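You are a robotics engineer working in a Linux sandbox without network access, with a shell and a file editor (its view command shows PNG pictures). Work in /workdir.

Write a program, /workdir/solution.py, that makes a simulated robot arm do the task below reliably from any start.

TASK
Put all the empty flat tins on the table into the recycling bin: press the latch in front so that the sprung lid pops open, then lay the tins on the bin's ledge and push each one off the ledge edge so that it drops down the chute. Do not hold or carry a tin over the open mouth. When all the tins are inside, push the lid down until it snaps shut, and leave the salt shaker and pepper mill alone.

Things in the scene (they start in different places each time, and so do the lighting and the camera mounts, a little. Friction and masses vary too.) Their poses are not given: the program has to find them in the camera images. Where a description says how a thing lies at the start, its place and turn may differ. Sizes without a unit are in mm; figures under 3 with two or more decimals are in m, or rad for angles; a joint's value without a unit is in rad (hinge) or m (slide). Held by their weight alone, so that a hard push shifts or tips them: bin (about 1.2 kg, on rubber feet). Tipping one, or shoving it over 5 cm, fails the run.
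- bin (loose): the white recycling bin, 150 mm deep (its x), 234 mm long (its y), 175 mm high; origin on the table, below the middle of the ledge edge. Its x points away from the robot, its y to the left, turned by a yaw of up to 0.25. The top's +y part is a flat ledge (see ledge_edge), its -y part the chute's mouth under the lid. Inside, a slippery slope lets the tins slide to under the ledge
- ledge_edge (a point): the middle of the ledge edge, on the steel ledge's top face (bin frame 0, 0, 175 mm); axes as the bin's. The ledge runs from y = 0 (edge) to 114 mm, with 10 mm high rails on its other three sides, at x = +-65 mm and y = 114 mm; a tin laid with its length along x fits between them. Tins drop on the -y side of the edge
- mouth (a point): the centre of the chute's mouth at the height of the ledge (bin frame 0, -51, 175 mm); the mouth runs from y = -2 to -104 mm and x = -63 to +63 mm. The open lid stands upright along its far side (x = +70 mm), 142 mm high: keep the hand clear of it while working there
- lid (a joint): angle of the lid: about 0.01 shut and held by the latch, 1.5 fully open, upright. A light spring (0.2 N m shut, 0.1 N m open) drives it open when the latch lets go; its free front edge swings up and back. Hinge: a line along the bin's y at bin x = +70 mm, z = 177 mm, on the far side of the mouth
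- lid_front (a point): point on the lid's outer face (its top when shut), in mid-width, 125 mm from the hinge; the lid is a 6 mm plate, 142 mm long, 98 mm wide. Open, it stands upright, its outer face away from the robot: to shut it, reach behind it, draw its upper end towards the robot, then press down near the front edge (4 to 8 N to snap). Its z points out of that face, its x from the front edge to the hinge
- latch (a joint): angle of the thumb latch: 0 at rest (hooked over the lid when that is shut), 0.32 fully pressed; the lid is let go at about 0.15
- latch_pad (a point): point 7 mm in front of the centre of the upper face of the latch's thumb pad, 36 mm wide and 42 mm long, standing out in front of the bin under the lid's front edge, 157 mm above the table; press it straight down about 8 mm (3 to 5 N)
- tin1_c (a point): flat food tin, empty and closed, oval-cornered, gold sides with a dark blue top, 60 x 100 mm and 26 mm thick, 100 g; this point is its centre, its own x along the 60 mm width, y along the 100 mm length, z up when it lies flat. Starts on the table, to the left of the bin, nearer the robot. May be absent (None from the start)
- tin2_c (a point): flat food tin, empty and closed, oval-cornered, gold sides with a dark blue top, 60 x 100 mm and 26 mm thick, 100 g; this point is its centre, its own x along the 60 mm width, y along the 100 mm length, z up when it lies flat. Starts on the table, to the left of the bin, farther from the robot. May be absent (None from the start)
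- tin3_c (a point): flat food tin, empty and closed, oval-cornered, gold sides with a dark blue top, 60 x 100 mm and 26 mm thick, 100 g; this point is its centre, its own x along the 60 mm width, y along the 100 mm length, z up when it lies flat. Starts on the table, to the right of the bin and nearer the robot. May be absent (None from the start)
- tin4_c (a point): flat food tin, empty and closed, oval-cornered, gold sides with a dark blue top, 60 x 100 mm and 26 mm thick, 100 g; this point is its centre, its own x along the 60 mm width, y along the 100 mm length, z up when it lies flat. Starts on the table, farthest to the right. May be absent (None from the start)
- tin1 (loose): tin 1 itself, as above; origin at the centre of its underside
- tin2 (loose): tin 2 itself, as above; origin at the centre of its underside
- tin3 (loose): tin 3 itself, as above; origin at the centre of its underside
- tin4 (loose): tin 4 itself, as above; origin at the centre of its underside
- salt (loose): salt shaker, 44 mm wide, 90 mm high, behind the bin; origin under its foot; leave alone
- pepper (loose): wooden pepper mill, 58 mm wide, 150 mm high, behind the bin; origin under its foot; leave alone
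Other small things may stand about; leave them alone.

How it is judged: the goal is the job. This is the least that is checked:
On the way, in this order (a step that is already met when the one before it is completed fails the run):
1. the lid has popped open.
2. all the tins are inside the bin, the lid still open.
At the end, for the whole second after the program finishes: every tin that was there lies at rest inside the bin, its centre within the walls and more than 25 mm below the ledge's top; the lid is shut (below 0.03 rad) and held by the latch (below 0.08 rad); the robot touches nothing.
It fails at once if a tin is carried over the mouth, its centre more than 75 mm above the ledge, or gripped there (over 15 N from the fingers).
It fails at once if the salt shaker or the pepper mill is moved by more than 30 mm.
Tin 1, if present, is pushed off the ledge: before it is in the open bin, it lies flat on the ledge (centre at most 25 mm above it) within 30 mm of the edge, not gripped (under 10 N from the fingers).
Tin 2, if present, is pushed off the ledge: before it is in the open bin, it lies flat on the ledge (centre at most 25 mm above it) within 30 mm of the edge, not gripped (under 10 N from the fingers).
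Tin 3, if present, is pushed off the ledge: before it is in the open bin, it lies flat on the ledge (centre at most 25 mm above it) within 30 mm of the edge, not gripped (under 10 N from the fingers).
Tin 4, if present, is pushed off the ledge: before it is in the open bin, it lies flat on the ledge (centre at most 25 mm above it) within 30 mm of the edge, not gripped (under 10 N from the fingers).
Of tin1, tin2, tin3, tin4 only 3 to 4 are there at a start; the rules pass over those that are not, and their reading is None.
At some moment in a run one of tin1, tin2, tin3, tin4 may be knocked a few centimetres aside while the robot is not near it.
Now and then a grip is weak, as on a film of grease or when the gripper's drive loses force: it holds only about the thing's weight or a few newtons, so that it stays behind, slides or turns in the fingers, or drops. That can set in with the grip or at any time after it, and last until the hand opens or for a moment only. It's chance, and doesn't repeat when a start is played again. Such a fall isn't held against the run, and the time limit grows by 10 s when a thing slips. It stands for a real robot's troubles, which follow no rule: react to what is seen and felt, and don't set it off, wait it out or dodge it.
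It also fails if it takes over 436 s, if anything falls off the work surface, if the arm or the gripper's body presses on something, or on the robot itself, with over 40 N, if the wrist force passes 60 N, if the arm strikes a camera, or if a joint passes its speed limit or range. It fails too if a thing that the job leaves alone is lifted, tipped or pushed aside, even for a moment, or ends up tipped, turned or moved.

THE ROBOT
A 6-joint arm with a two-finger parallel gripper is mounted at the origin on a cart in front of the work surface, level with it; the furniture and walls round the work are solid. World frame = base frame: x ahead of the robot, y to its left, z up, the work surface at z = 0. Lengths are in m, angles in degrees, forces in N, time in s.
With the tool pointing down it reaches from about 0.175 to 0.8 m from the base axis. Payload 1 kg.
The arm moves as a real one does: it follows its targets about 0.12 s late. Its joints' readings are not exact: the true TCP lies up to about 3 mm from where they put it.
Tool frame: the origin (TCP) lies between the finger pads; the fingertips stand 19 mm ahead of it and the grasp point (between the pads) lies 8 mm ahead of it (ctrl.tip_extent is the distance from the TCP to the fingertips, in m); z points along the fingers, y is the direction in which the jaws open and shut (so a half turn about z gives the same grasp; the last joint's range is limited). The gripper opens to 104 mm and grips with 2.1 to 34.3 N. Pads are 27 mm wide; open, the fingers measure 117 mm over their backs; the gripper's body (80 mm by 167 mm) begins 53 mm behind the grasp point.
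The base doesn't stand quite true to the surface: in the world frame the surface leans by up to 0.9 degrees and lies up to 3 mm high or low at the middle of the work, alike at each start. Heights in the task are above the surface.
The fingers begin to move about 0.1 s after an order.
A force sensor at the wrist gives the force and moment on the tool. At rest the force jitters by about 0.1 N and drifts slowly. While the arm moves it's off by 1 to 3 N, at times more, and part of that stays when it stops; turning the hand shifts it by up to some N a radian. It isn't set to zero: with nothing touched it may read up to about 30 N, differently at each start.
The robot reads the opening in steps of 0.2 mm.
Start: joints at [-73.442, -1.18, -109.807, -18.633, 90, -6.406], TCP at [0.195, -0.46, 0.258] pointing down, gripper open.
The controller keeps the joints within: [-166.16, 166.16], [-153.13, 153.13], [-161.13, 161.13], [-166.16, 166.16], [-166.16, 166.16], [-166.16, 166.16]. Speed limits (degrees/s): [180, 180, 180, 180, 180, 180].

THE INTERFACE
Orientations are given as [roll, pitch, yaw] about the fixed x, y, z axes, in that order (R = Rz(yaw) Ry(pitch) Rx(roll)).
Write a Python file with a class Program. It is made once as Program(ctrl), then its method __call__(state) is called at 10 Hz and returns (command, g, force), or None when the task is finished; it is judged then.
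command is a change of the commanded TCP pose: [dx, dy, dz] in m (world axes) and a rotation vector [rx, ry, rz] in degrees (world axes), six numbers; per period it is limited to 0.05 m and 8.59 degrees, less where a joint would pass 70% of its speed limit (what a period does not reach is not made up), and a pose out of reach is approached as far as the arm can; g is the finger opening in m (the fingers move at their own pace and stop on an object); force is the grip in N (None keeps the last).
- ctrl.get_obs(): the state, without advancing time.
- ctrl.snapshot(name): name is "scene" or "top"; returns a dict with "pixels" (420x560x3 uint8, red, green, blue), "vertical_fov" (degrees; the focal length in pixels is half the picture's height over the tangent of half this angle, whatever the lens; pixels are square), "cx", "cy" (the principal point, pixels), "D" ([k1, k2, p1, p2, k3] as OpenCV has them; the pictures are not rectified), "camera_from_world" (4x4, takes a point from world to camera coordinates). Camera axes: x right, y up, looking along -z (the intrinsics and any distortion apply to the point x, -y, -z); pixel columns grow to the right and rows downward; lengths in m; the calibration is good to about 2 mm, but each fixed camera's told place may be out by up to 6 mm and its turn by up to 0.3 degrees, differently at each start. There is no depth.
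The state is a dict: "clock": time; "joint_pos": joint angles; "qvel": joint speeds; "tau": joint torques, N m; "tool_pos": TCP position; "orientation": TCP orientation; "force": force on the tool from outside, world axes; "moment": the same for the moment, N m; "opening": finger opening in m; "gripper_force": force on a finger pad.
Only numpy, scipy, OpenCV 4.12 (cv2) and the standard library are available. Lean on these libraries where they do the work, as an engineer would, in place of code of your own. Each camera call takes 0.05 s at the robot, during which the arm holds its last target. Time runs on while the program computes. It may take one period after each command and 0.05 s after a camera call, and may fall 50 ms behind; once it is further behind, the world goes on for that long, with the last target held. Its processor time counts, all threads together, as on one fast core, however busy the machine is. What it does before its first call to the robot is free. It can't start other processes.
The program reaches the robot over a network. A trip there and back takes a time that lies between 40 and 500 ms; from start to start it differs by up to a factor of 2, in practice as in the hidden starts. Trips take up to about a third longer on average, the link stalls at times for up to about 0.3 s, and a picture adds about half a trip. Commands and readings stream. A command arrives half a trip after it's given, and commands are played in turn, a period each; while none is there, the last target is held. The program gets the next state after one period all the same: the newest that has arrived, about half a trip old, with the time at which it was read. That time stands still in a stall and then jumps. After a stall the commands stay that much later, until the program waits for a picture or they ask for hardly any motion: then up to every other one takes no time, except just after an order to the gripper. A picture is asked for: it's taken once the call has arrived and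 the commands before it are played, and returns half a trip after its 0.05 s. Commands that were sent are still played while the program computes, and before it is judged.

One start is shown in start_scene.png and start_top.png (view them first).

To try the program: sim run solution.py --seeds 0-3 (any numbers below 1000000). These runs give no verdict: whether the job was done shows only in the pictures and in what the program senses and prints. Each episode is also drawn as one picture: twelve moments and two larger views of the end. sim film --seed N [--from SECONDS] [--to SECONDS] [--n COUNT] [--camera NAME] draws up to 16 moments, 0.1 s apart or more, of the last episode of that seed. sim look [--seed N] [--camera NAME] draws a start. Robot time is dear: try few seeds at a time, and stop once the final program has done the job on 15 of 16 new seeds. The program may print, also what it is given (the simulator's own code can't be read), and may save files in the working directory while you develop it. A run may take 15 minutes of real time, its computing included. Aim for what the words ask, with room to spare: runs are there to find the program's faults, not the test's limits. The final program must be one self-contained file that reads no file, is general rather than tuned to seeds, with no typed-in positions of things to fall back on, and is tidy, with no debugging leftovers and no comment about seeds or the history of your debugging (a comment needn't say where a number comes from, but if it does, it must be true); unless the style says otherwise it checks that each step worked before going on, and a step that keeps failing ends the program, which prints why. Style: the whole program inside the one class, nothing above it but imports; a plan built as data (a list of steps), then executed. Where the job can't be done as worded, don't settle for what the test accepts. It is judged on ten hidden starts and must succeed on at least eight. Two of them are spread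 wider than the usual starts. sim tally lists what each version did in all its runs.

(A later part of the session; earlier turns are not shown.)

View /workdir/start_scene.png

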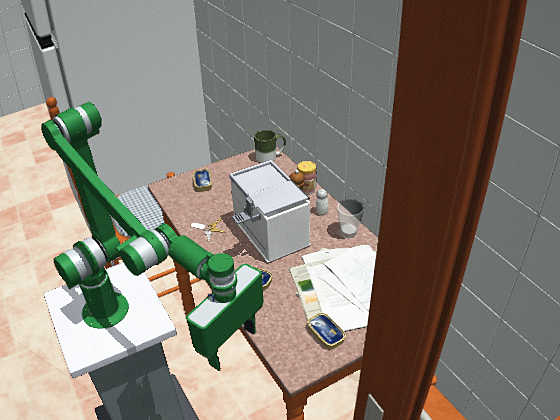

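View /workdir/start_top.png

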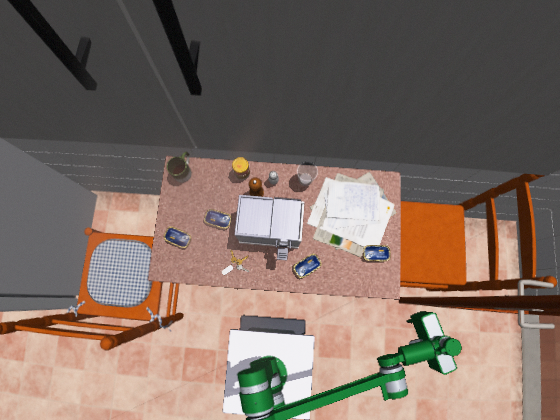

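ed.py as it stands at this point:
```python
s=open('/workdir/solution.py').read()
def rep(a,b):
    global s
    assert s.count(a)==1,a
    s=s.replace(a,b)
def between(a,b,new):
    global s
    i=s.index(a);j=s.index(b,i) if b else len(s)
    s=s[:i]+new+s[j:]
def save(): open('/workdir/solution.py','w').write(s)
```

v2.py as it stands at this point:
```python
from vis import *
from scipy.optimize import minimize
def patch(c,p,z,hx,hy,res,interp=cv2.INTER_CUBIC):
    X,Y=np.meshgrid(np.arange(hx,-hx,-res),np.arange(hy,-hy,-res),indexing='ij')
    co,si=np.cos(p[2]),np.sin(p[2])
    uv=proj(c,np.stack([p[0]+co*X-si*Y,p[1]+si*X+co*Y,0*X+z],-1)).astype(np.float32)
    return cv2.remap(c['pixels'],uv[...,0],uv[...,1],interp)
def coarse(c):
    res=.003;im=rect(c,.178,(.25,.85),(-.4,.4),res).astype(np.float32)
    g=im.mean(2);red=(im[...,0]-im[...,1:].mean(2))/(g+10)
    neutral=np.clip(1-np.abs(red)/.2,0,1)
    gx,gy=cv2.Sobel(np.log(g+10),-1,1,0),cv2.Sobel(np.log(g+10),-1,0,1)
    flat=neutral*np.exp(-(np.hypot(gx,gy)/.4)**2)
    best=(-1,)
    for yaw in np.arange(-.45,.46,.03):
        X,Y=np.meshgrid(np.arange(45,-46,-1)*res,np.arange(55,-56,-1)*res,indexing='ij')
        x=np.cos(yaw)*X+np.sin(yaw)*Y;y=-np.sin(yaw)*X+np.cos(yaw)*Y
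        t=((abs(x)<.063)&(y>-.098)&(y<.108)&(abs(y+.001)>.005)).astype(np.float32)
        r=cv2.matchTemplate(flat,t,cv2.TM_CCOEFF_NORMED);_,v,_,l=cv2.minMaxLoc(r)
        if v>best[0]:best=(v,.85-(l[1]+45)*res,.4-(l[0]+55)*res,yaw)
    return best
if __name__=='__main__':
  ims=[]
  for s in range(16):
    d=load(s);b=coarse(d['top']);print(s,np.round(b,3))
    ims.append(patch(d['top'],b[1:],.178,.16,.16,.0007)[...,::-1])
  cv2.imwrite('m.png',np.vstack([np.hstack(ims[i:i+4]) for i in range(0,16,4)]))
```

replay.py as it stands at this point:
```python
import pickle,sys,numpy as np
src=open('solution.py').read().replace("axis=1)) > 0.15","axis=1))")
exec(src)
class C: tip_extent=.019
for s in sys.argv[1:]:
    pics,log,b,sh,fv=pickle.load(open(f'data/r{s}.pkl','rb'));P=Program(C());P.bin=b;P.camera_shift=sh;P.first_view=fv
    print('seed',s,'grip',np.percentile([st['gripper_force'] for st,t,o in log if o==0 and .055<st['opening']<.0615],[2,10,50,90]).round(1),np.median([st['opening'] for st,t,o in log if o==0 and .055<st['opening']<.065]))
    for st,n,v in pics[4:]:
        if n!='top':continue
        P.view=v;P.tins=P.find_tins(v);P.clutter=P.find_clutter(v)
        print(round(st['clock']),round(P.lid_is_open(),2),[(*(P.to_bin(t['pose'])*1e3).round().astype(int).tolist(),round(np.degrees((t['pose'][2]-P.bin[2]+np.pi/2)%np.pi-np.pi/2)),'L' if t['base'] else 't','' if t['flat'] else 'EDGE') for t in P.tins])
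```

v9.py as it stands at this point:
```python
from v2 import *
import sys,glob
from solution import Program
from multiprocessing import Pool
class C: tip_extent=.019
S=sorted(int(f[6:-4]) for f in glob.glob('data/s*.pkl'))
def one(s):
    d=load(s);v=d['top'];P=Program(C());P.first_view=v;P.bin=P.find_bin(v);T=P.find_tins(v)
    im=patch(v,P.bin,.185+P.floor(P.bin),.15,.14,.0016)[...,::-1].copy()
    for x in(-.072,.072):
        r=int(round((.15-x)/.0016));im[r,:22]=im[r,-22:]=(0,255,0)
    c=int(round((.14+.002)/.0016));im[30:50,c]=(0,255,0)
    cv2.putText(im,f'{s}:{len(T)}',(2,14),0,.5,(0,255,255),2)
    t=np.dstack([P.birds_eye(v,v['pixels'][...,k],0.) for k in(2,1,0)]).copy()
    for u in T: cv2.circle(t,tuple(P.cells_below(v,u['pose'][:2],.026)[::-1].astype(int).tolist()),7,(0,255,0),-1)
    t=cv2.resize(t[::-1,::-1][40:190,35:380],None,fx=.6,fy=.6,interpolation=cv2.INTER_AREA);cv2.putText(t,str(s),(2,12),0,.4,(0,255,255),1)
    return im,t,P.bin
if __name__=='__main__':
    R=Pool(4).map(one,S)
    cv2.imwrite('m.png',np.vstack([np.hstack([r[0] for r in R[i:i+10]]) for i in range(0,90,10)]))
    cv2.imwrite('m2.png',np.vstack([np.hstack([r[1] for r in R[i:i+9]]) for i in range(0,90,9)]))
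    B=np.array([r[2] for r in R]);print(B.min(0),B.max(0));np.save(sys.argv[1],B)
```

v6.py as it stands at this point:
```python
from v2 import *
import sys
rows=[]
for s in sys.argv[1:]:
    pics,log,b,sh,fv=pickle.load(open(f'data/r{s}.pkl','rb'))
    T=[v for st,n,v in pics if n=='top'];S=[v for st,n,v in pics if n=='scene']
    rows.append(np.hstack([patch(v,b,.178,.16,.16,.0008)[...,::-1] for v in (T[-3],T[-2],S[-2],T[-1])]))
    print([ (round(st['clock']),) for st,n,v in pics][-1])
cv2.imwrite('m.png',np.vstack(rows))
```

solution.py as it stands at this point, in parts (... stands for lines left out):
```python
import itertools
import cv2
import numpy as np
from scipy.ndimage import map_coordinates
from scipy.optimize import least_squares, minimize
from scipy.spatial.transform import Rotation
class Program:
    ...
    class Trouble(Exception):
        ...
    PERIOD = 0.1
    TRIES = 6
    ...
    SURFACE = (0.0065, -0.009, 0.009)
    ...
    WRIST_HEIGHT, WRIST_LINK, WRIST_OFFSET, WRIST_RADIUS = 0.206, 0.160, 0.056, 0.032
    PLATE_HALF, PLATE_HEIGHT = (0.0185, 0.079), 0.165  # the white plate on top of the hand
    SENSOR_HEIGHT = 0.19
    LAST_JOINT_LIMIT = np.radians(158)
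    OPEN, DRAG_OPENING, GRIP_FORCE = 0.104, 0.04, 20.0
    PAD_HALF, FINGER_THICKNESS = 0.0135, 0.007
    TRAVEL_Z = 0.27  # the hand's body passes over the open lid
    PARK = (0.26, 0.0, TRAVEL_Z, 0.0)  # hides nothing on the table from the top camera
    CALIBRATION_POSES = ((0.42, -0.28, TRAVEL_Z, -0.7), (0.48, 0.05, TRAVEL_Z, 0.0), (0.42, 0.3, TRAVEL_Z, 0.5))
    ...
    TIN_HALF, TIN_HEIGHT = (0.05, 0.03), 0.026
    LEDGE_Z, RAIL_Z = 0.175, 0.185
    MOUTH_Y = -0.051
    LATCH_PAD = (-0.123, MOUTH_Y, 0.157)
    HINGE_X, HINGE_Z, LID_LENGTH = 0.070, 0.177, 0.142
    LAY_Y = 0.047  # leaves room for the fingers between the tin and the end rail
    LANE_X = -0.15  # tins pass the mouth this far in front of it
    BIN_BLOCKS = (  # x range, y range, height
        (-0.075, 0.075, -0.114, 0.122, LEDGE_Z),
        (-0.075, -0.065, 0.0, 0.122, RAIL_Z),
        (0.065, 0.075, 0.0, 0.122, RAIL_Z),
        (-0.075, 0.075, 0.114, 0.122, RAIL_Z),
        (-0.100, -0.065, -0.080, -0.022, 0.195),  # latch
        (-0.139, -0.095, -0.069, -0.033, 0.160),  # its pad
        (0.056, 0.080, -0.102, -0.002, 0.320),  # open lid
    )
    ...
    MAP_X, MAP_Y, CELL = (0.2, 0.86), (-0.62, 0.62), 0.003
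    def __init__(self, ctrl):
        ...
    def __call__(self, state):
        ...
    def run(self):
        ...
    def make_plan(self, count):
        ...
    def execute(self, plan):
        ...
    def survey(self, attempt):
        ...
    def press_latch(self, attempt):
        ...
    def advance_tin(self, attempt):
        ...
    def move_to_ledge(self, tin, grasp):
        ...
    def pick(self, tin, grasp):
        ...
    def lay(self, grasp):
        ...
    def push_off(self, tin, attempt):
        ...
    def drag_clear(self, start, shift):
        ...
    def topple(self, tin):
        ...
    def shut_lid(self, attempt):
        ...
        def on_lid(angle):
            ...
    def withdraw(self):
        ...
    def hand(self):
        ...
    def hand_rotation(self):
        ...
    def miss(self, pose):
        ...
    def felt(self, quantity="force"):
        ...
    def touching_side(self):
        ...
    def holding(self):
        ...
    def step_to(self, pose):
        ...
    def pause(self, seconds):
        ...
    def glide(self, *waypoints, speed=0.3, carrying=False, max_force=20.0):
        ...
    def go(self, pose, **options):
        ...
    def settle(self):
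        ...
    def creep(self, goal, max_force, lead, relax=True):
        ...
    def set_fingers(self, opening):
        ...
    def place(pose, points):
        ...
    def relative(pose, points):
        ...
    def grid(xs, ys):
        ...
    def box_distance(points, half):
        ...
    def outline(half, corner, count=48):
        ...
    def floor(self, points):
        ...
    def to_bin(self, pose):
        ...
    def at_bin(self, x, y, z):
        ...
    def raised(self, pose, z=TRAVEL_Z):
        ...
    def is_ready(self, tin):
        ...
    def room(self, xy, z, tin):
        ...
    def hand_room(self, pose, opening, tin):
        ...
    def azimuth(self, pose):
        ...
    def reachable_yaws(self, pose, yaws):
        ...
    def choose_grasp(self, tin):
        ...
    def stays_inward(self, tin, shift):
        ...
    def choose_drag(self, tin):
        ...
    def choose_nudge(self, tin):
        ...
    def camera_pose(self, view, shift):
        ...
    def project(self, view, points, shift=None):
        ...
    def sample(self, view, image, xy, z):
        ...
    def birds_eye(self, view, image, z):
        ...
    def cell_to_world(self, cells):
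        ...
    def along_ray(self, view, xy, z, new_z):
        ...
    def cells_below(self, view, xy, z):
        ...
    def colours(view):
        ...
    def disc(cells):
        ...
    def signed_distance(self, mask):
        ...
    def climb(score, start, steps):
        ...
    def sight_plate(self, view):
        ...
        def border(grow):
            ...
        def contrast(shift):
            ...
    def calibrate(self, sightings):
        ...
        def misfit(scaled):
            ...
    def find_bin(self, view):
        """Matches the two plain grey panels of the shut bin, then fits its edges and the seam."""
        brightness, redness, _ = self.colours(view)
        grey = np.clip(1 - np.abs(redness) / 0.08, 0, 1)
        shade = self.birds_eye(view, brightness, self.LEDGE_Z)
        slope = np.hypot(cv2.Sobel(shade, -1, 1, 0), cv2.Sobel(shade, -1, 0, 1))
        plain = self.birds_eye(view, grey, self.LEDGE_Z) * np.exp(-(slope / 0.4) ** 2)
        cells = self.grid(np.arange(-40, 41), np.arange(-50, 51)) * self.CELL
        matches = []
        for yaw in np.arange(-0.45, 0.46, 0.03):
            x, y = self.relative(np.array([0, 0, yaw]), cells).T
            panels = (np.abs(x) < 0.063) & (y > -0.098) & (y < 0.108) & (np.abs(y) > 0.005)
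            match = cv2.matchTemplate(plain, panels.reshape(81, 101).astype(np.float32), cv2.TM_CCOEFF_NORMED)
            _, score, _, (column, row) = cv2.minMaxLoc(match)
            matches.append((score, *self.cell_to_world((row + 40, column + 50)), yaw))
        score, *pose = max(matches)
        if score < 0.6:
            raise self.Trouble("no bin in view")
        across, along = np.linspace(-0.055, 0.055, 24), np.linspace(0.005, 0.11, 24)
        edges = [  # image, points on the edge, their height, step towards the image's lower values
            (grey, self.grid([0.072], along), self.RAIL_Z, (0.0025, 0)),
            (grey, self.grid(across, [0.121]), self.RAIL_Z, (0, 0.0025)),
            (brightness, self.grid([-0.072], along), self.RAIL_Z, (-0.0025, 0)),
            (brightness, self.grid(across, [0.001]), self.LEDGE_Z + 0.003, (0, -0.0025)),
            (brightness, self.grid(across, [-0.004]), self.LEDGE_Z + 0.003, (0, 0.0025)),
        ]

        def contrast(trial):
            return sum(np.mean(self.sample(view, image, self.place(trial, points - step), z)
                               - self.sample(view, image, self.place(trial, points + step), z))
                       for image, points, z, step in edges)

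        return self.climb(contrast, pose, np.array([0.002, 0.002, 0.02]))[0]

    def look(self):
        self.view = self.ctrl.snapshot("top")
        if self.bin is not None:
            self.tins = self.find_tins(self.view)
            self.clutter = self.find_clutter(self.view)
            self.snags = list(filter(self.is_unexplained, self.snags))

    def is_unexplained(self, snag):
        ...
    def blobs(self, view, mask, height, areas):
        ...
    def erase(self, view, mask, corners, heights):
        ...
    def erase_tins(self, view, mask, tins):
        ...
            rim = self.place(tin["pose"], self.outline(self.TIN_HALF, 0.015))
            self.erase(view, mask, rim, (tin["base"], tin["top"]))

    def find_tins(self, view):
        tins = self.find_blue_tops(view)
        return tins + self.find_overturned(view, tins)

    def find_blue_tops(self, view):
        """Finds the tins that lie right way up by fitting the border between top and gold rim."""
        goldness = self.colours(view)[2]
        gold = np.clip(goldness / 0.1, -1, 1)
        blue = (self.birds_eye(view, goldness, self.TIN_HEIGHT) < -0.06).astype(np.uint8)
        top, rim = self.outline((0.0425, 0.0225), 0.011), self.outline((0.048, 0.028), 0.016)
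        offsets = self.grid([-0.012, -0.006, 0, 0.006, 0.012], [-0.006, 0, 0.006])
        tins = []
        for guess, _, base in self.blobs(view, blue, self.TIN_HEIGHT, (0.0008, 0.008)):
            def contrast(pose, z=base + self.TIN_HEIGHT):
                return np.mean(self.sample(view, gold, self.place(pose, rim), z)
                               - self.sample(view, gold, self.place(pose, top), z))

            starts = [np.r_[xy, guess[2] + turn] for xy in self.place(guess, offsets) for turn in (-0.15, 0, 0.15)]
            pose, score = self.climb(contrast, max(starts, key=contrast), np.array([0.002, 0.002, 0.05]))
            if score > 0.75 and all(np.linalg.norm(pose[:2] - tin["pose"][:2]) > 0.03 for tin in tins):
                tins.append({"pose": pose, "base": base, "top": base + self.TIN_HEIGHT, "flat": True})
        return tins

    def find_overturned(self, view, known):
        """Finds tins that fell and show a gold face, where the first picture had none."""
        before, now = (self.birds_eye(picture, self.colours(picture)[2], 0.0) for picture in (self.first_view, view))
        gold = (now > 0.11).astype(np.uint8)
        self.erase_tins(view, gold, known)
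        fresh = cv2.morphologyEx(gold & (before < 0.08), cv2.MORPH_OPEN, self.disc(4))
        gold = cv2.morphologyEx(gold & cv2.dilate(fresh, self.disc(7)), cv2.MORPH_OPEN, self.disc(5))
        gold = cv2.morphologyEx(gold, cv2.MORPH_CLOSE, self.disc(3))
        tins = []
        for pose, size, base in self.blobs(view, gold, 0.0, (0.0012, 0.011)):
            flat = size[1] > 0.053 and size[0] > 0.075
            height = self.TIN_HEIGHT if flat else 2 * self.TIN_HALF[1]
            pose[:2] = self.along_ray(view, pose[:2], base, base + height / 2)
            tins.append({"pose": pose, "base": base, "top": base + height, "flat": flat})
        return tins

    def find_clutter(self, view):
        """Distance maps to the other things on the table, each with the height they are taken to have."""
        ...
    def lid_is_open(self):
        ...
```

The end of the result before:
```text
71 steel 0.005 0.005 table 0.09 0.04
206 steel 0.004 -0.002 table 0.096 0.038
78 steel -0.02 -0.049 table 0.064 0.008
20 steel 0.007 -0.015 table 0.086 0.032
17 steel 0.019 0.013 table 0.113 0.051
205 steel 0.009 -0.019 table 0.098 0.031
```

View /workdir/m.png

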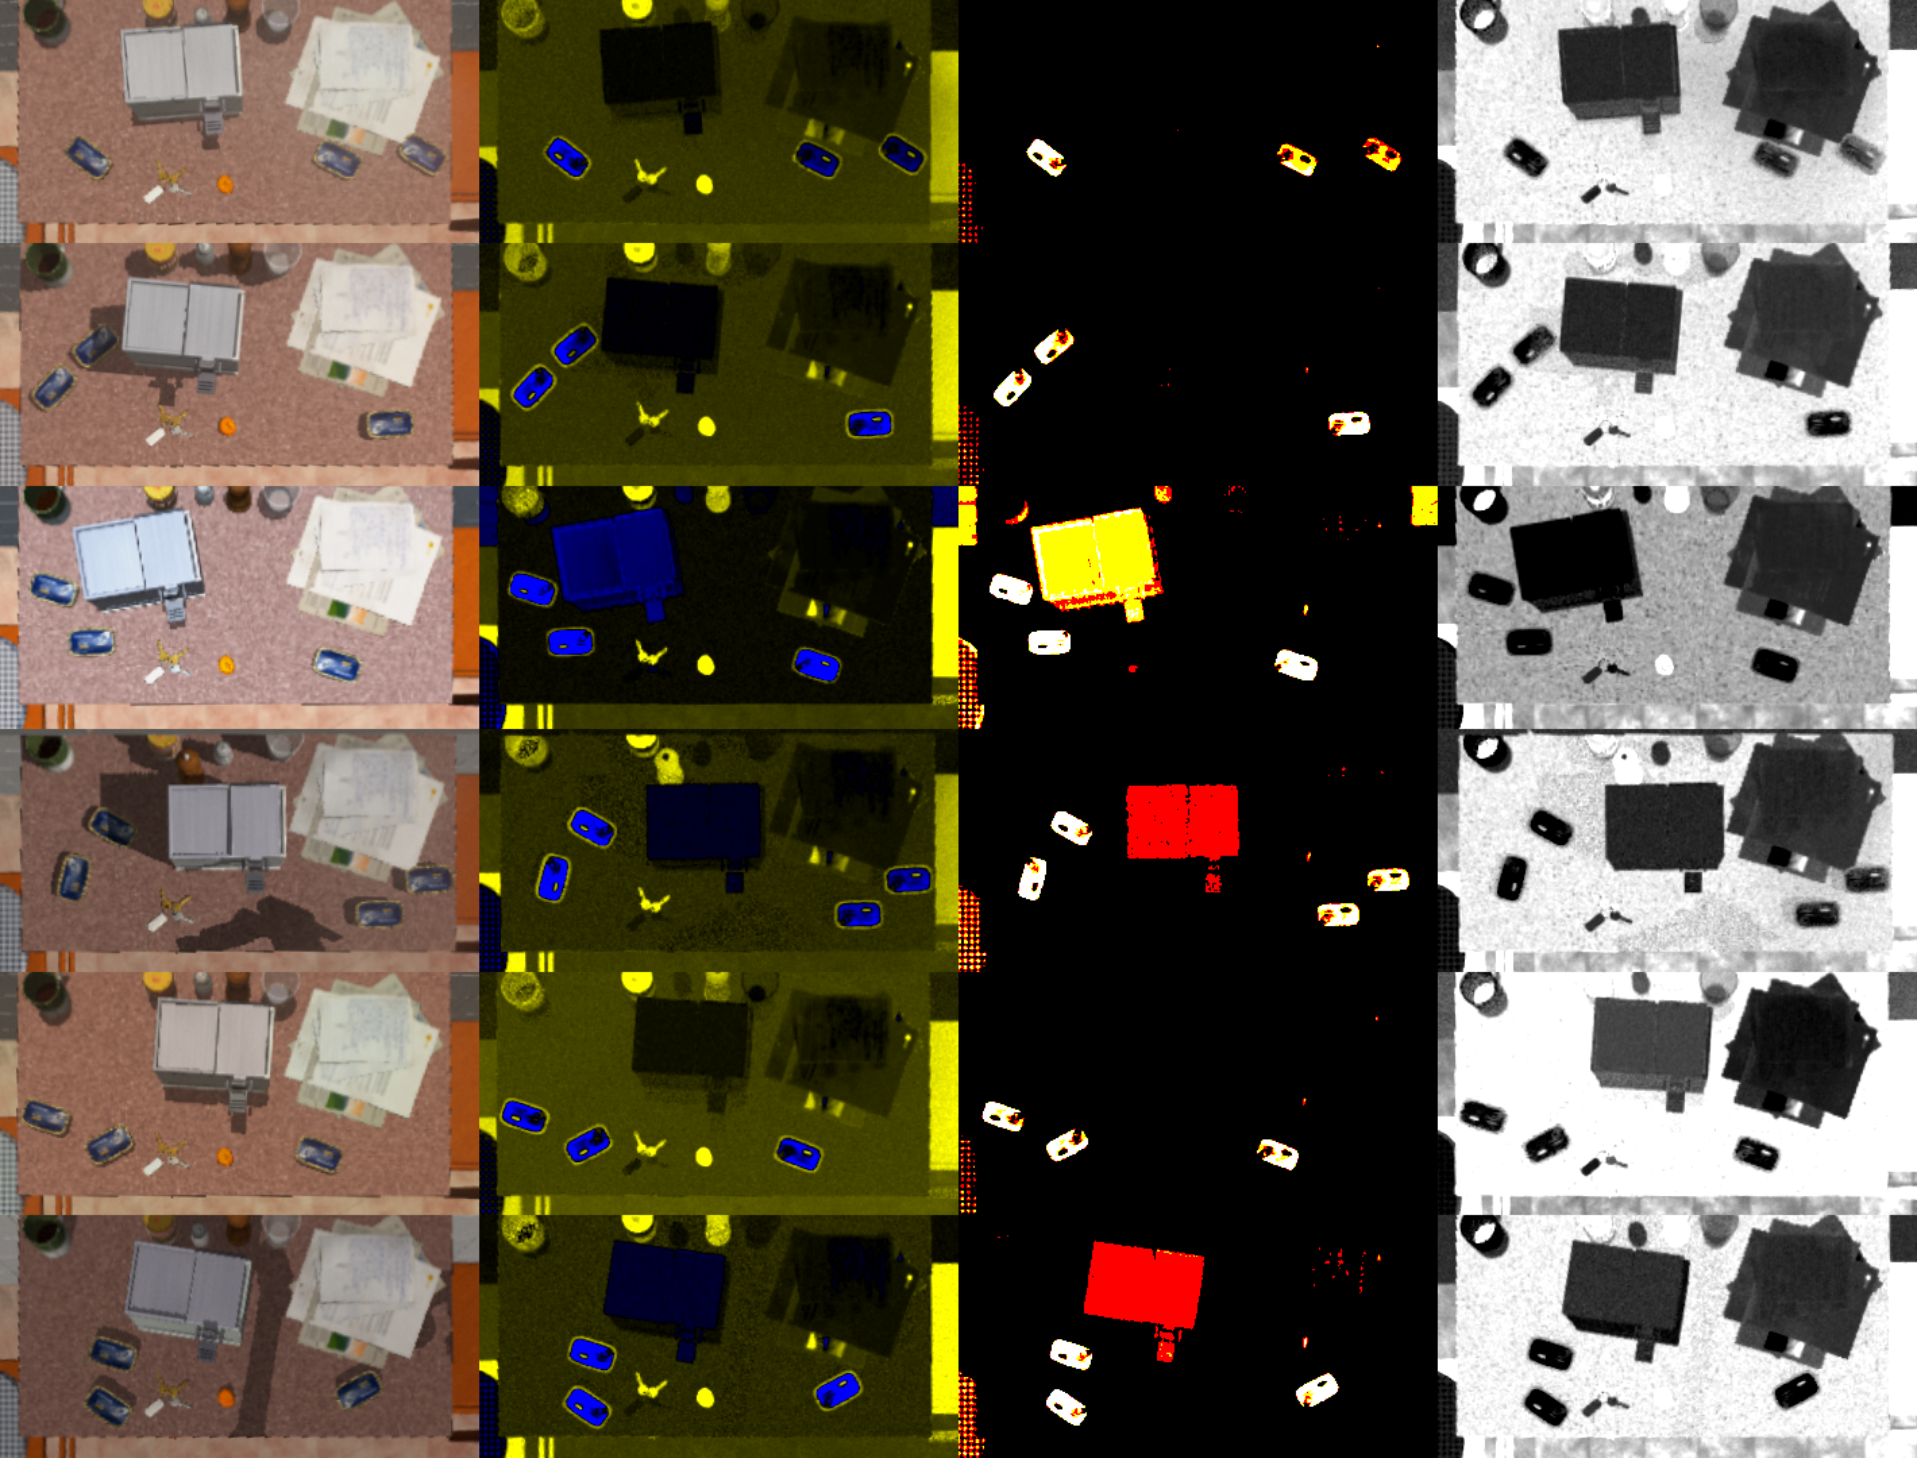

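```bash
cd /workdir; cp solution.py v2_sol.py; python3 - <<'E'
from ed import *
import ed
between("        across, along = np.linspace(-0.055","    def look(self)",'''        return self.fit_bin(view, np.array(pose))

    def fit_bin(self, view, guess):
        """Fits the bin's outline against the reddish table, and the dark seam between ledge and lid."""
        brightness, redness, _ = self.colours(view)
        grey = -np.clip(redness, -0.03, 0.11) / 0.08
        across, along = np.linspace(-0.055, 0.055, 24), np.linspace(0.005, 0.11, 24)
        pad_x, pad_y = np.linspace(-0.134, -0.112, 8), self.MOUTH_Y + np.linspace(-0.013, 0.013, 8)
        edges = [  # image, points on the edge, their height, step towards the image's lower values, weight
            (grey, self.grid([0.072], along), self.RAIL_Z, (0.0025, 0), 1.0),
            (grey, self.grid(across, [0.121]), self.RAIL_Z, (0, 0.0025), 1.0),
            (grey, self.grid([-0.075], along - 0.01), 0.003, (-0.0025, 0), 0.5),
            (grey, self.grid([-0.139], pad_y), self.LATCH_PAD[2], (-0.0025, 0), 0.5),
            (grey, self.grid(pad_x, [self.MOUTH_Y + 0.018]), self.LATCH_PAD[2], (0, 0.0025), 0.5),
            (grey, self.grid(pad_x, [self.MOUTH_Y - 0.018]), self.LATCH_PAD[2], (0, -0.0025), 0.5),
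            (brightness, self.grid(across, [0.001]), self.LEDGE_Z + 0.003, (0, -0.0025), 0.5),
            (brightness, self.grid(across, [-0.004]), self.LEDGE_Z + 0.003, (0, 0.0025), 0.5),
        ]

        def contrast(pose):
            return sum(weight * np.mean(self.sample(view, image, self.place(pose, points - step), z)
                                        - self.sample(view, image, self.place(pose, points + step), z))
                       for image, points, z, step, weight in edges)

        offsets = self.grid(np.linspace(-0.016, 0.016, 9), [-0.004, 0, 0.004])
        starts = [np.r_[xy, guess[2] + turn] for xy in self.place(guess, offsets) for turn in (-0.04, 0, 0.04)]
        return self.climb(contrast, max(starts, key=contrast), np.array([0.002, 0.002, 0.02]))[0]

''')
between("    def find_blue_tops","    def find_overturned",'''    def find_blue_tops(self, view):
        """Finds the tins that lie right way up: a gold ring, more golden than the top inside it and all outside.

        Haze and tinted light shift the colours, so bluish patches are sought at several levels.
        """
        gold = np.clip(self.colours(view)[2], -0.1, 0.15) / 0.1
        gold_map = self.birds_eye(view, gold, self.TIN_HEIGHT)
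        rings = np.vstack([self.outline(np.add(self.TIN_HALF, grow), 0.018 + grow) for grow in (-0.0075, -0.002, 0.008)])
        offsets = self.grid([-0.012, -0.006, 0, 0.006, 0.012], [-0.005, 0, 0.005])
        tins = []
        for level in (-0.7, -0.4, -0.1, 0.15):
            blue = (gold_map < level).astype(np.uint8)
            for guess, _, base in self.blobs(view, blue, self.TIN_HEIGHT, (0.0012, 0.006)):
                if any(np.linalg.norm(guess[:2] - tin["pose"][:2]) < 0.04 for tin in tins):
                    continue

                def ring_values(pose, z=base + self.TIN_HEIGHT):
                    return self.sample(view, gold, self.place(pose, rings), z).reshape(3, -1)

                def contrast(pose):
                    return np.mean([-1, 1, 0] @ ring_values(pose))

                starts = [np.r_[xy, guess[2] + turn] for xy in self.place(guess, offsets)
                          for turn in np.arange(-0.6, 0.61, 0.15)]
                pose, score = self.climb(contrast, max(starts, key=contrast), np.array([0.002, 0.002, 0.05]))
                ridge = np.median([0, 1, -1] @ ring_values(pose))
                LOG.append((level,score,ridge,pose,base))
                if score > 0.5 and ridge > 0.1:
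                    tins.append({"pose": pose, "base": base, "top": base + self.TIN_HEIGHT, "flat": True})
        return tins

''')
rep('''        gold = (now > 0.11).astype(np.uint8)''','''        gold = (now > np.median(now) + 0.06).astype(np.uint8)''')
rep("gold & (before < 0.08)","gold & (now > before + 0.04)")
ed.save()
E
cat > t_vis.py <<'E'
import builtins;builtins.LOG=[]
from v2 import *
import glob,time
from solution import Program
from multiprocessing import Pool
class C: tip_extent=.019
S=sorted(int(f[6:-4]) for f in glob.glob('data/s*.pkl'))
def one(s):
    v=load(s)['top'];P=Program(C());P.first_view=P.view=v;t0=time.time();P.bin=P.find_bin(v);t1=time.time();LOG.clear();P.tins=P.find_tins(v);t2=time.time();P.clutter=P.find_clutter(v)
    rooms=[(P.choose_grasp(t)['room'],t) for t in P.tins]
    bad=[(round(r,3),P.choose_drag(t) is not None) for r,t in rooms if r<.005]
    return P.bin,len(P.tins),list(LOG),t1-t0,t2-t1,bad
def run(s):
    pics,log,b,sh,fv=pickle.load(open(f'data/r{s}.pkl','rb'));P=Program(C());P.bin=b;P.camera_shift=sh;P.first_view=fv;LOG.clear()
    return [len(P.find_tins(v)) for st,n,v in pics[4:] if n=='top'],list(LOG)
if __name__=='__main__':
    R=Pool(4).map(one,S);B=np.array([r[0] for r in R]);D=(B-np.load('b_old.npy'))*1e3
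    print('bin diff med',np.median(D,0),'std',D.std(0));print([(S[i],D[i].round(1).tolist()) for i in range(len(S)) if np.abs(D[i]/[1,1,10]).max()>1.5])
    print('counts',[(s,r[1]) for s,r in zip(S,R) if r[1] not in(3,4)],sum(r[1] for r in R),'time',max(r[3] for r in R),max(r[4] for r in R))
    print('cramped',[(s,r[5]) for s,r in zip(S,R) if r[5]])
    Q=Pool(4).map(run,[0,2,4,9,6,8,11]);[print(q[0]) for q in Q]
    L=[(s,)+l for s,r in zip(S,R) for l in r[2]]+[('r',)+l for q in Q for l in q[1]]
    f=lambda l:(l[0],l[1],round(float(l[2]),2),round(float(l[3]),2),l[4][:2].round(2).tolist(),l[5])
    acc=[l for l in L if l[2]>.5 and l[3]>.1];rej=[l for l in L if not(l[2]>.5 and l[3]>.1)]
    print('acc low score');[print(f(l)) for l in sorted(acc,key=lambda l:l[2])[:6]]
    print('acc low ridge');[print(f(l)) for l in sorted(acc,key=lambda l:l[3])[:6]]
    print('rej',len(rej));[print(f(l)) for l in sorted(rej,key=lambda l:-l[2])[:8]]
    print('rej ridge');[print(f(l)) for l in sorted(rej,key=lambda l:-l[3])[:4]]
E
OMP_NUM_THREADS=1 python3 t_vis.py
```

```text
bin diff med [-0.46998329  0.01654081 -5.96361892] std [1.73709357 0.30277855 5.23232491]
[(20, [-9.7, -0.9, 8.2]), (24, [-0.9, -0.5, -20.5]), (49, [-0.8, 0.5, -19.9]), (55, [-1.5, 0.4, -17.0]), (71, [-1.4, -0.2, -19.8]), (87, [-1.6, 0.3, -18.8]), (205, [-13.8, 2.1, -6.1])]
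counts [] 315 time 0.5107131004333496 0.6606967449188232
cramped [(1, [(np.float64(0.002), True)]), (4, [(np.float64(-0.0), True)]), (9, [(np.float64(-0.003), True)]), (28, [(np.float64(-0.001), True)]), (44, [(np.float64(0.003), True)]), (46, [(np.float64(0.002), True)]), (56, [(np.float64(0.003), True)]), (57, [(np.float64(0.002), True)]), (58, [(np.float64(0.003), True)]), (67, [(np.float64(0.003), True)]), (77, [(np.float64(0.002), True)]), (84, [(np.float64(0.003), True)]), (86, [(np.float64(0.003), True)]), (87, [(np.float64(0.003), True)])]
[3, 3, 3, 2, 2, 1, 1, 0, 0]
[4, 4, 4, 3, 3, 3, 2, 2, 1, 1, 0, 0]
[4, 4, 4, 3, 3, 2, 2, 1, 1, 1, 0, 0]
[4, 4, 4, 3, 3, 2, 2, 1, 1, 1, 0, 0]
[3, 3, 3, 3, 2, 2, 2, 1, 1, 1, 1, 0, 0]
[3, 3, 3, 3, 2, 2, 2, 2, 2, 2, 2, 1, 1, 1, 1, 1, 1, 1, 1, 1]
[3, 3, 3, 3, 2, 2, 2, 2, 2, 1, 1, 1, 1, 1, 1, 0, 0]
acc low score
(206, -0.7, 0.56, 0.12, [0.55, 0.34], 0.0)
(71, -0.1, 0.95, 0.35, [0.46, -0.41], 0.0)
(71, -0.4, 1.02, 0.28, [0.44, -0.22], 0.0)
(20, -0.7, 1.24, 0.39, [0.46, -0.42], 0.0)
('r', -0.7, 1.3, 0.69, [0.51, -0.31], 0.0)
('r', -0.7, 1.3, 0.67, [0.51, -0.31], 0.0)
acc low ridge
(206, -0.7, 0.56, 0.12, [0.55, 0.34], 0.0)
(15, -0.7, 1.41, 0.24, [0.41, -0.1], 0.0)
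(64, -0.7, 1.43, 0.26, [0.54, 0.22], 0.0)
(71, -0.4, 1.02, 0.28, [0.44, -0.22], 0.0)
(15, -0.7, 1.42, 0.3, [0.39, -0.4], 0.0)
(24, -0.7, 1.32, 0.31, [0.46, -0.27], 0.0)
rej 1072
(45, -0.1, 0.58, 0.01, [0.24, -0.57], 0.0)
(48, -0.7, 0.57, 0.0, [0.21, -0.56], 0.0)
(45, -0.7, 0.56, 0.01, [0.24, -0.57], 0.0)
(11, -0.7, 0.53, -0.0, [0.23, -0.57], 0.0)
(11, -0.1, 0.53, -0.02, [0.23, -0.57], 0.0)
(11, 0.15, 0.53, -0.02, [0.23, -0.57], 0.0)
(11, -0.4, 0.53, -0.01, [0.23, -0.56], 0.0)
('r', -0.7, 0.51, -0.0, [0.23, 0.01], 0.0)
rej ridge
('r', -0.4, 0.28, 0.24, [0.33, 0.59], 0.0)
(61, -0.4, 0.27, 0.24, [0.39, 0.61], 0.0)
('r', -0.4, 0.29, 0.23, [0.33, 0.59], 0.0)
('r', -0.4, 0.29, 0.23, [0.33, 0.59], 0.0)
```

```bash
cd /workdir; python3 - <<'E'
from ed import *
import ed
between("    def find_blue_tops","    def find_overturned",'''    def find_blue_tops(self, view):
        """Finds the tins that lie right way up. Haze and tinted light shift their blue, so several levels are tried."""
        gold = np.clip(self.colours(view)[2], -0.1, 0.15) / 0.1
        gold_map = self.birds_eye(view, gold, self.TIN_HEIGHT)
        tins = []
        for level in (-0.7, -0.4, -0.1, 0.15):
            blue = (gold_map < level).astype(np.uint8)
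            for guess, _, base in self.blobs(view, blue, self.TIN_HEIGHT, (0.0012, 0.006)):
                if all(np.linalg.norm(guess[:2] - tin["pose"][:2]) > 0.04 for tin in tins):
                    pose = self.fit_rim(view, gold, guess, base + self.TIN_HEIGHT)
                    if pose is not None:
                        tins.append({"pose": pose, "base": base, "top": base + self.TIN_HEIGHT, "flat": True})
        return tins

    def fit_rim(self, view, gold, guess, z):
        """The pose of a tin's rim, a ring more golden than the top within and the ground without, or None."""
        rings = np.vstack([self.outline(np.add(self.TIN_HALF, grow), 0.018 + grow)
                           for grow in (-0.0075, -0.002, 0.008)])

        def ring_values(*poses):
            points = np.vstack([self.place(pose, rings) for pose in poses])
            return self.sample(view, gold, points, z).reshape(len(poses), 3, -1)

        def contrast(*poses):
            return np.mean([-1, 1, 0] @ ring_values(*poses), axis=1)

        steps = np.linspace(-0.012, 0.012, 5)
        starts = [np.r_[xy, turn] for xy in guess[:2] + self.grid(steps, steps) for turn in np.arange(0, np.pi, 0.2)]
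        pose, score = self.climb(lambda trial: contrast(trial)[0], starts[contrast(*starts).argmax()],
                                 np.array([0.002, 0.002, 0.05]))
        LOG.append((0,score,np.median([0, 1, -1] @ ring_values(pose)),pose,z))
        return pose if score > 0.6 and np.median([0, 1, -1] @ ring_values(pose)) > 0.1 else None

''')
ed.save()
E
sed -i 's/l\[2\]>\.5/l[2]>.6/g' t_vis.py; OMP_NUM_THREADS=1 python3 t_vis.py | grep -v cramped; sed -i '/LOG.append/d' solution.py; python3 replay.py 6 8 11| awk '{print}' | cut -c1-150 | sed -n '1,8p;15,20p;36,42p'; awk 'length>120{print FNR": "length}' solution.py; OMP_NUM_THREADS=1 python3 v9.py b_new.npy
```

View /workdir/m.png

```text
bin diff med [-0.46998329  0.01654081 -5.96361892] std [1.73709357 0.30277855 5.23232491]
[(20, [-9.7, -0.9, 8.2]), (24, [-0.9, -0.5, -20.5]), (49, [-0.8, 0.5, -19.9]), (55, [-1.5, 0.4, -17.0]), (71, [-1.4, -0.2, -19.8]), (87, [-1.6, 0.3, -18.8]), (205, [-13.8, 2.1, -6.1])]
counts [] 315 time 0.5011279582977295 0.6893935203552246
[3, 3, 3, 2, 2, 1, 1, 0, 0]
[4, 4, 4, 3, 3, 3, 2, 2, 1, 1, 0, 0]
[4, 4, 4, 3, 3, 2, 2, 1, 1, 1, 0, 0]
[4, 4, 4, 3, 3, 2, 2, 1, 1, 1, 0, 0]
[3, 3, 3, 3, 2, 2, 2, 1, 1, 1, 1, 0, 0]
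[3, 3, 3, 3, 2, 2, 2, 2, 2, 2, 2, 1, 1, 1, 1, 1, 1, 1, 1, 1]
[3, 3, 3, 3, 2, 2, 2, 2, 2, 1, 1, 1, 1, 1, 1, 0, 0]
acc low score
(206, 0, 0.67, 0.21, [0.56, 0.33], 0.026)
(71, 0, 0.95, 0.36, [0.46, -0.41], 0.026)
(71, 0, 1.02, 0.28, [0.44, -0.22], 0.026)
(20, 0, 1.24, 0.4, [0.46, -0.42], 0.026)
('r', 0, 1.3, 0.7, [0.51, -0.31], 0.026)
('r', 0, 1.31, 0.63, [0.5, -0.31], 0.026)
acc low ridge
(206, 0, 0.67, 0.21, [0.56, 0.33], 0.026)
(15, 0, 1.41, 0.24, [0.41, -0.1], 0.026)
(64, 0, 1.43, 0.26, [0.54, 0.22], 0.026)
(71, 0, 1.02, 0.28, [0.44, -0.22], 0.026)
(15, 0, 1.42, 0.29, [0.39, -0.4], 0.026)
(24, 0, 1.32, 0.31, [0.46, -0.27], 0.026)
rej 1071
(52, 0, 0.6, 0.0, [0.21, -0.56], 0.026)
(52, 0, 0.6, 0.0, [0.21, -0.56], 0.026)
(52, 0, 0.6, 0.0, [0.21, -0.56], 0.026)
(60, 0, 0.59, 0.01, [0.22, -0.55], 0.026)
(45, 0, 0.58, -0.0, [0.24, -0.57], 0.026)
(48, 0, 0.58, -0.0, [0.21, -0.56], 0.026)
(45, 0, 0.56, 0.0, [0.24, -0.58], 0.026)
(44, 0, 0.55, 0.01, [0.22, -0.55], 0.026)
rej ridge
(61, 0, 0.27, 0.24, [0.39, 0.61], 0.026)
('r', 0, 0.29, 0.23, [0.33, 0.58], 0.026)
('r', 0, 0.29, 0.23, [0.33, 0.59], 0.026)
('r', 0, 0.29, 0.23, [0.33, 0.59], 0.026)
seed 6 grip [19.9 19.9 20.  20. ] 0.059860000000000003
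13 0.0 [(-65, 329, -78, 't', ''), (-101, -317, 85, 't', ''), (-140, -508, 75, 't', '')]
23 1.0 [(-53, 390, -80, 't', ''), (-101, -317, 85, 't', ''), (-140, -508, 75, 't', '')]
51 1.0 [(-53, 390, -80, 't', ''), (-101, -317, 84, 't', ''), (-102, -425, 37, 't', 'EDGE')]
77 1.0 [(0, 46, -1, 'L', ''), (-53, 390, -80, 't', ''), (-102, -425, 37, 't', 'EDGE')]
91 1.0 [(-53, 390, -80, 't', ''), (-102, -425, 37, 't', 'EDGE')]
120 1.0 [(-72, 204, 22, 't', ''), (-102, -425, 37, 't', 'EDGE')]
142 1.0 [(0, 46, 1, 'L', ''), (-102, -425, 37, 't', 'EDGE')]
seed 8 grip [19.9 19.9 20.  20. ] 0.059860000000000003
12 0.0 [(-45, 300, 69, 't', ''), (-152, -243, -85, 't', ''), (-197, -457, -84, 't', '')]
23 1.0 [(-45, 300, 69, 't', ''), (-152, -243, -85, 't', ''), (-179, -384, -83, 't', '')]
48 1.0 [(-152, -243, -84, 't', ''), (-179, -384, -83, 't', ''), (-19, 160, -8, 't', 'EDGE')]
73 1.0 [(1, 47, 0, 'L', ''), (-152, -243, -84, 't', ''), (-19, 160, -8, 't', 'EDGE')]
88 1.0 [(-152, -244, -85, 't', ''), (-19, 160, -8, 't', 'EDGE')]
seed 11 grip [19.9 19.9 20.  20. ] 0.059860000000000003
13 0.0 [(-42, 270, -81, 't', ''), (-255, 243, 64, 't', ''), (-115, -394, 87, 't', '')]
24 0.94 [(-42, 270, -81, 't', ''), (-89, -381, 88, 't', ''), (-255, 243, 64, 't', '')]
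49 0.94 [(-42, 270, -81, 't', ''), (-65, -370, 86, 't', ''), (-274, 163, 21, 't', '')]
74 0.94 [(-2, 46, 0, 'L', ''), (-65, -370, 86, 't', ''), (-274, 163, 21, 't', '')]
88 0.93 [(-65, -370, 86, 't', ''), (-274, 163, 21, 't', '')]
117 0.94 [(-12, -335, -34, 't', ''), (-274, 163, 21, 't', '')]
[ 0.54410921  0.00199167 -0.250297  ] [0.63436991 0.19647774 0.2371735 ]
```

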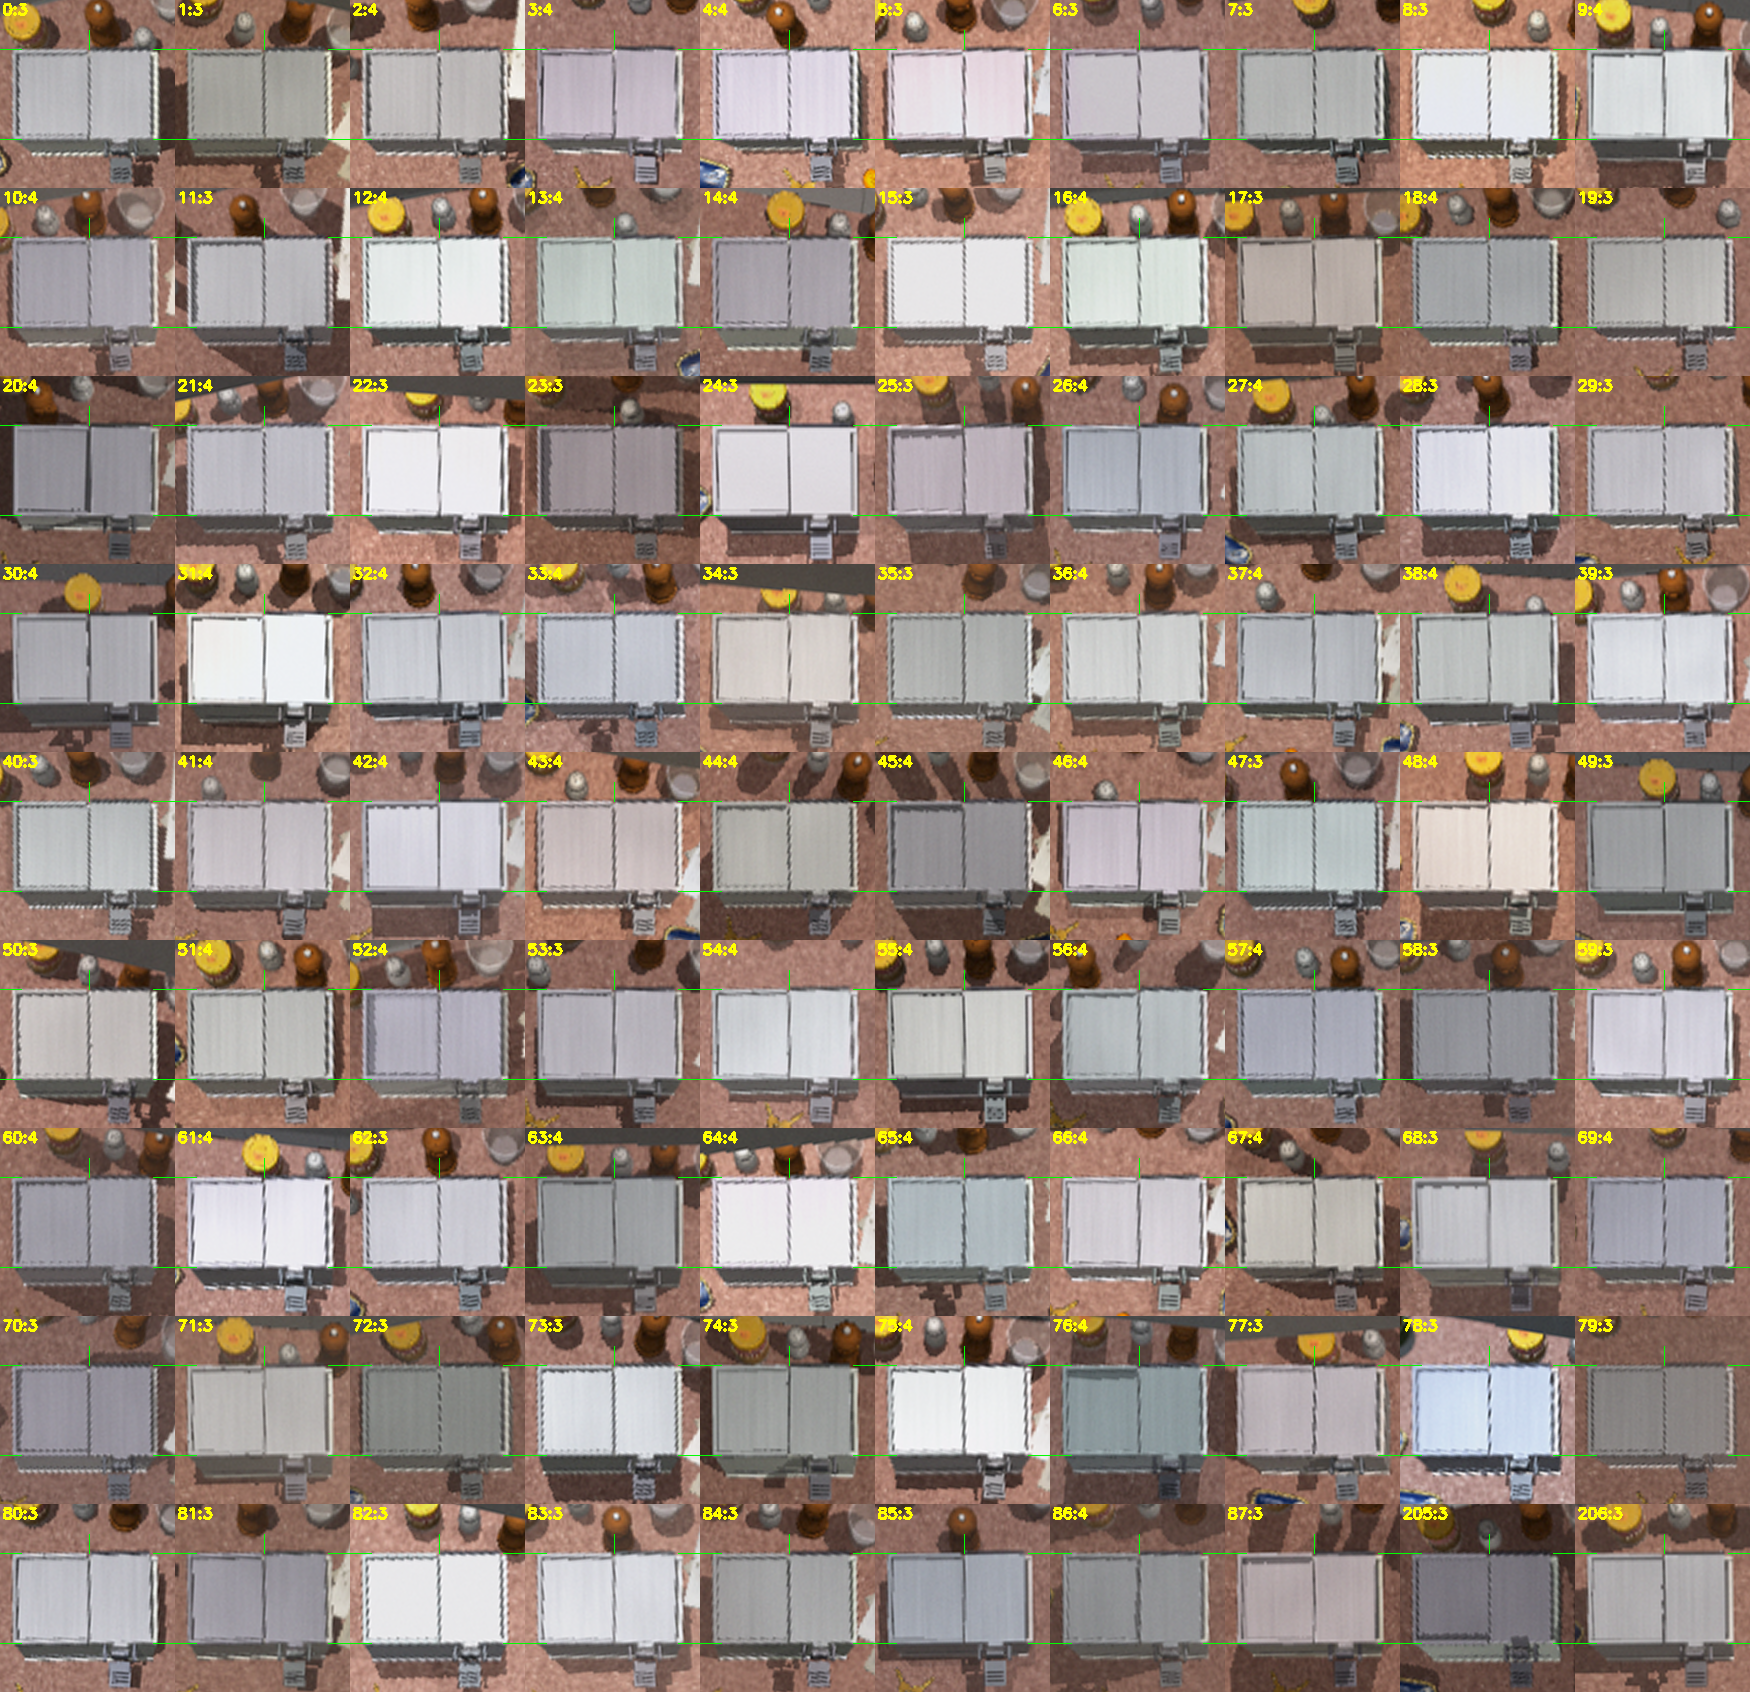

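```bash
cd /workdir; python3 - <<'E'
from ed import *
import ed
between('''        tins = []
        for level in (-0.7''','''        rings = np.vstack([self.outline(np.add''','''        fits = [(*self.fit_rim(view, gold, guess, base + self.TIN_HEIGHT), base) for level in (-0.6, -0.25, 0.1)
                for guess, _, base in self.blobs(view, np.uint8(gold_map < level), self.TIN_HEIGHT, (0.0012, 0.006))]
        tins = []
        for pose, score, base in sorted(fits, key=lambda fit: -fit[1]):
            if score > 0.6 and all(np.linalg.norm(pose[:2] - tin["pose"][:2]) > 0.045 for tin in tins):
                tins.append({"pose": pose, "base": base, "top": base + self.TIN_HEIGHT, "flat": True})
        return tins

    def fit_rim(self, view, gold, guess, z):
        """Fits a tin's rim, a ring more golden than the top within and the ground without; returns pose and score."""
''')
rep("        return pose if score > 0.6 and np.median([0, 1, -1] @ ring_values(pose)) > 0.1 else None","        return pose, score if np.median([0, 1, -1] @ ring_values(pose)) > 0.1 else 0.0")
rep("steps = np.linspace(-0.012, 0.012, 5)","steps = np.linspace(-0.018, 0.018, 7)")
ed.save()
E
cat > t_vis2.py <<'E'
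from t_vis import *
class Q(Program):
    def fit_rim(s,*a):
        r=super().fit_rim(*a);s.L.append(r);return r
def one(s):
    v=load(s)['top'];P=Q(C());P.L=[];P.first_view=P.view=v;P.bin=P.find_bin(v);t=time.time();T=P.find_tins(v);t=time.time()-t
    sc=[next(x for p,x in P.L if p is u['pose']) for u in T]
    fa=[x for p,x in P.L if all(np.linalg.norm(p[:2]-u['pose'][:2])>.045 for u in T)]
    # hand plate at the start pose, for the lighting range
    P.state=load(s)['st'];cl=[];oc=P.climb
    P.climb=lambda *a:(cl.append(oc(*a)),cl[-1])[1];P.sight_plate(v)
    return len(T),min(sc),max(fa+[0]),t,cl[-1][1]
if __name__=='__main__':
    R=np.array(Pool(4).map(one,S));print(R[:,0].sum(),R.min(0),R.max(0));print([(S[i],R[i,1].round(2)) for i in R[:,1].argsort()[:4]],[(S[i],R[i,4].round(2)) for i in R[:,4].argsort()[:5]])
    [print(q[0]) for q in Pool(4).map(run,[0,2,4,9,6,8,11])]
E
OMP_NUM_THREADS=1 python3 t_vis2.py;awk 'length>120{print FNR": "length}' solution.py
```

```text
315.0 [3.         0.95411979 0.         0.46911001 0.51150763] [4.         1.70036924 0.41018126 1.56641531 0.66111457]
[(71, np.float64(0.95)), (20, np.float64(1.24)), (79, np.float64(1.32)), (206, np.float64(1.32))] [(63, np.float64(0.51)), (206, np.float64(0.51)), (86, np.float64(0.53)), (71, np.float64(0.53)), (58, np.float64(0.54))]
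[3, 3, 3, 2, 2, 1, 1, 0, 0]
[4, 4, 4, 3, 3, 3, 2, 2, 1, 1, 0, 0]
[4, 4, 4, 3, 3, 2, 2, 1, 1, 1, 0, 0]
[4, 4, 4, 3, 3, 2, 2, 1, 1, 1, 0, 0]
[3, 3, 3, 3, 2, 2, 2, 1, 1, 1, 1, 0, 0]
[3, 3, 3, 3, 2, 2, 2, 2, 2, 2, 2, 1, 1, 1, 1, 1, 1, 1, 1, 1]
[3, 3, 3, 3, 2, 2, 2, 2, 2, 1, 1, 1, 1, 1, 1, 0, 0]
```

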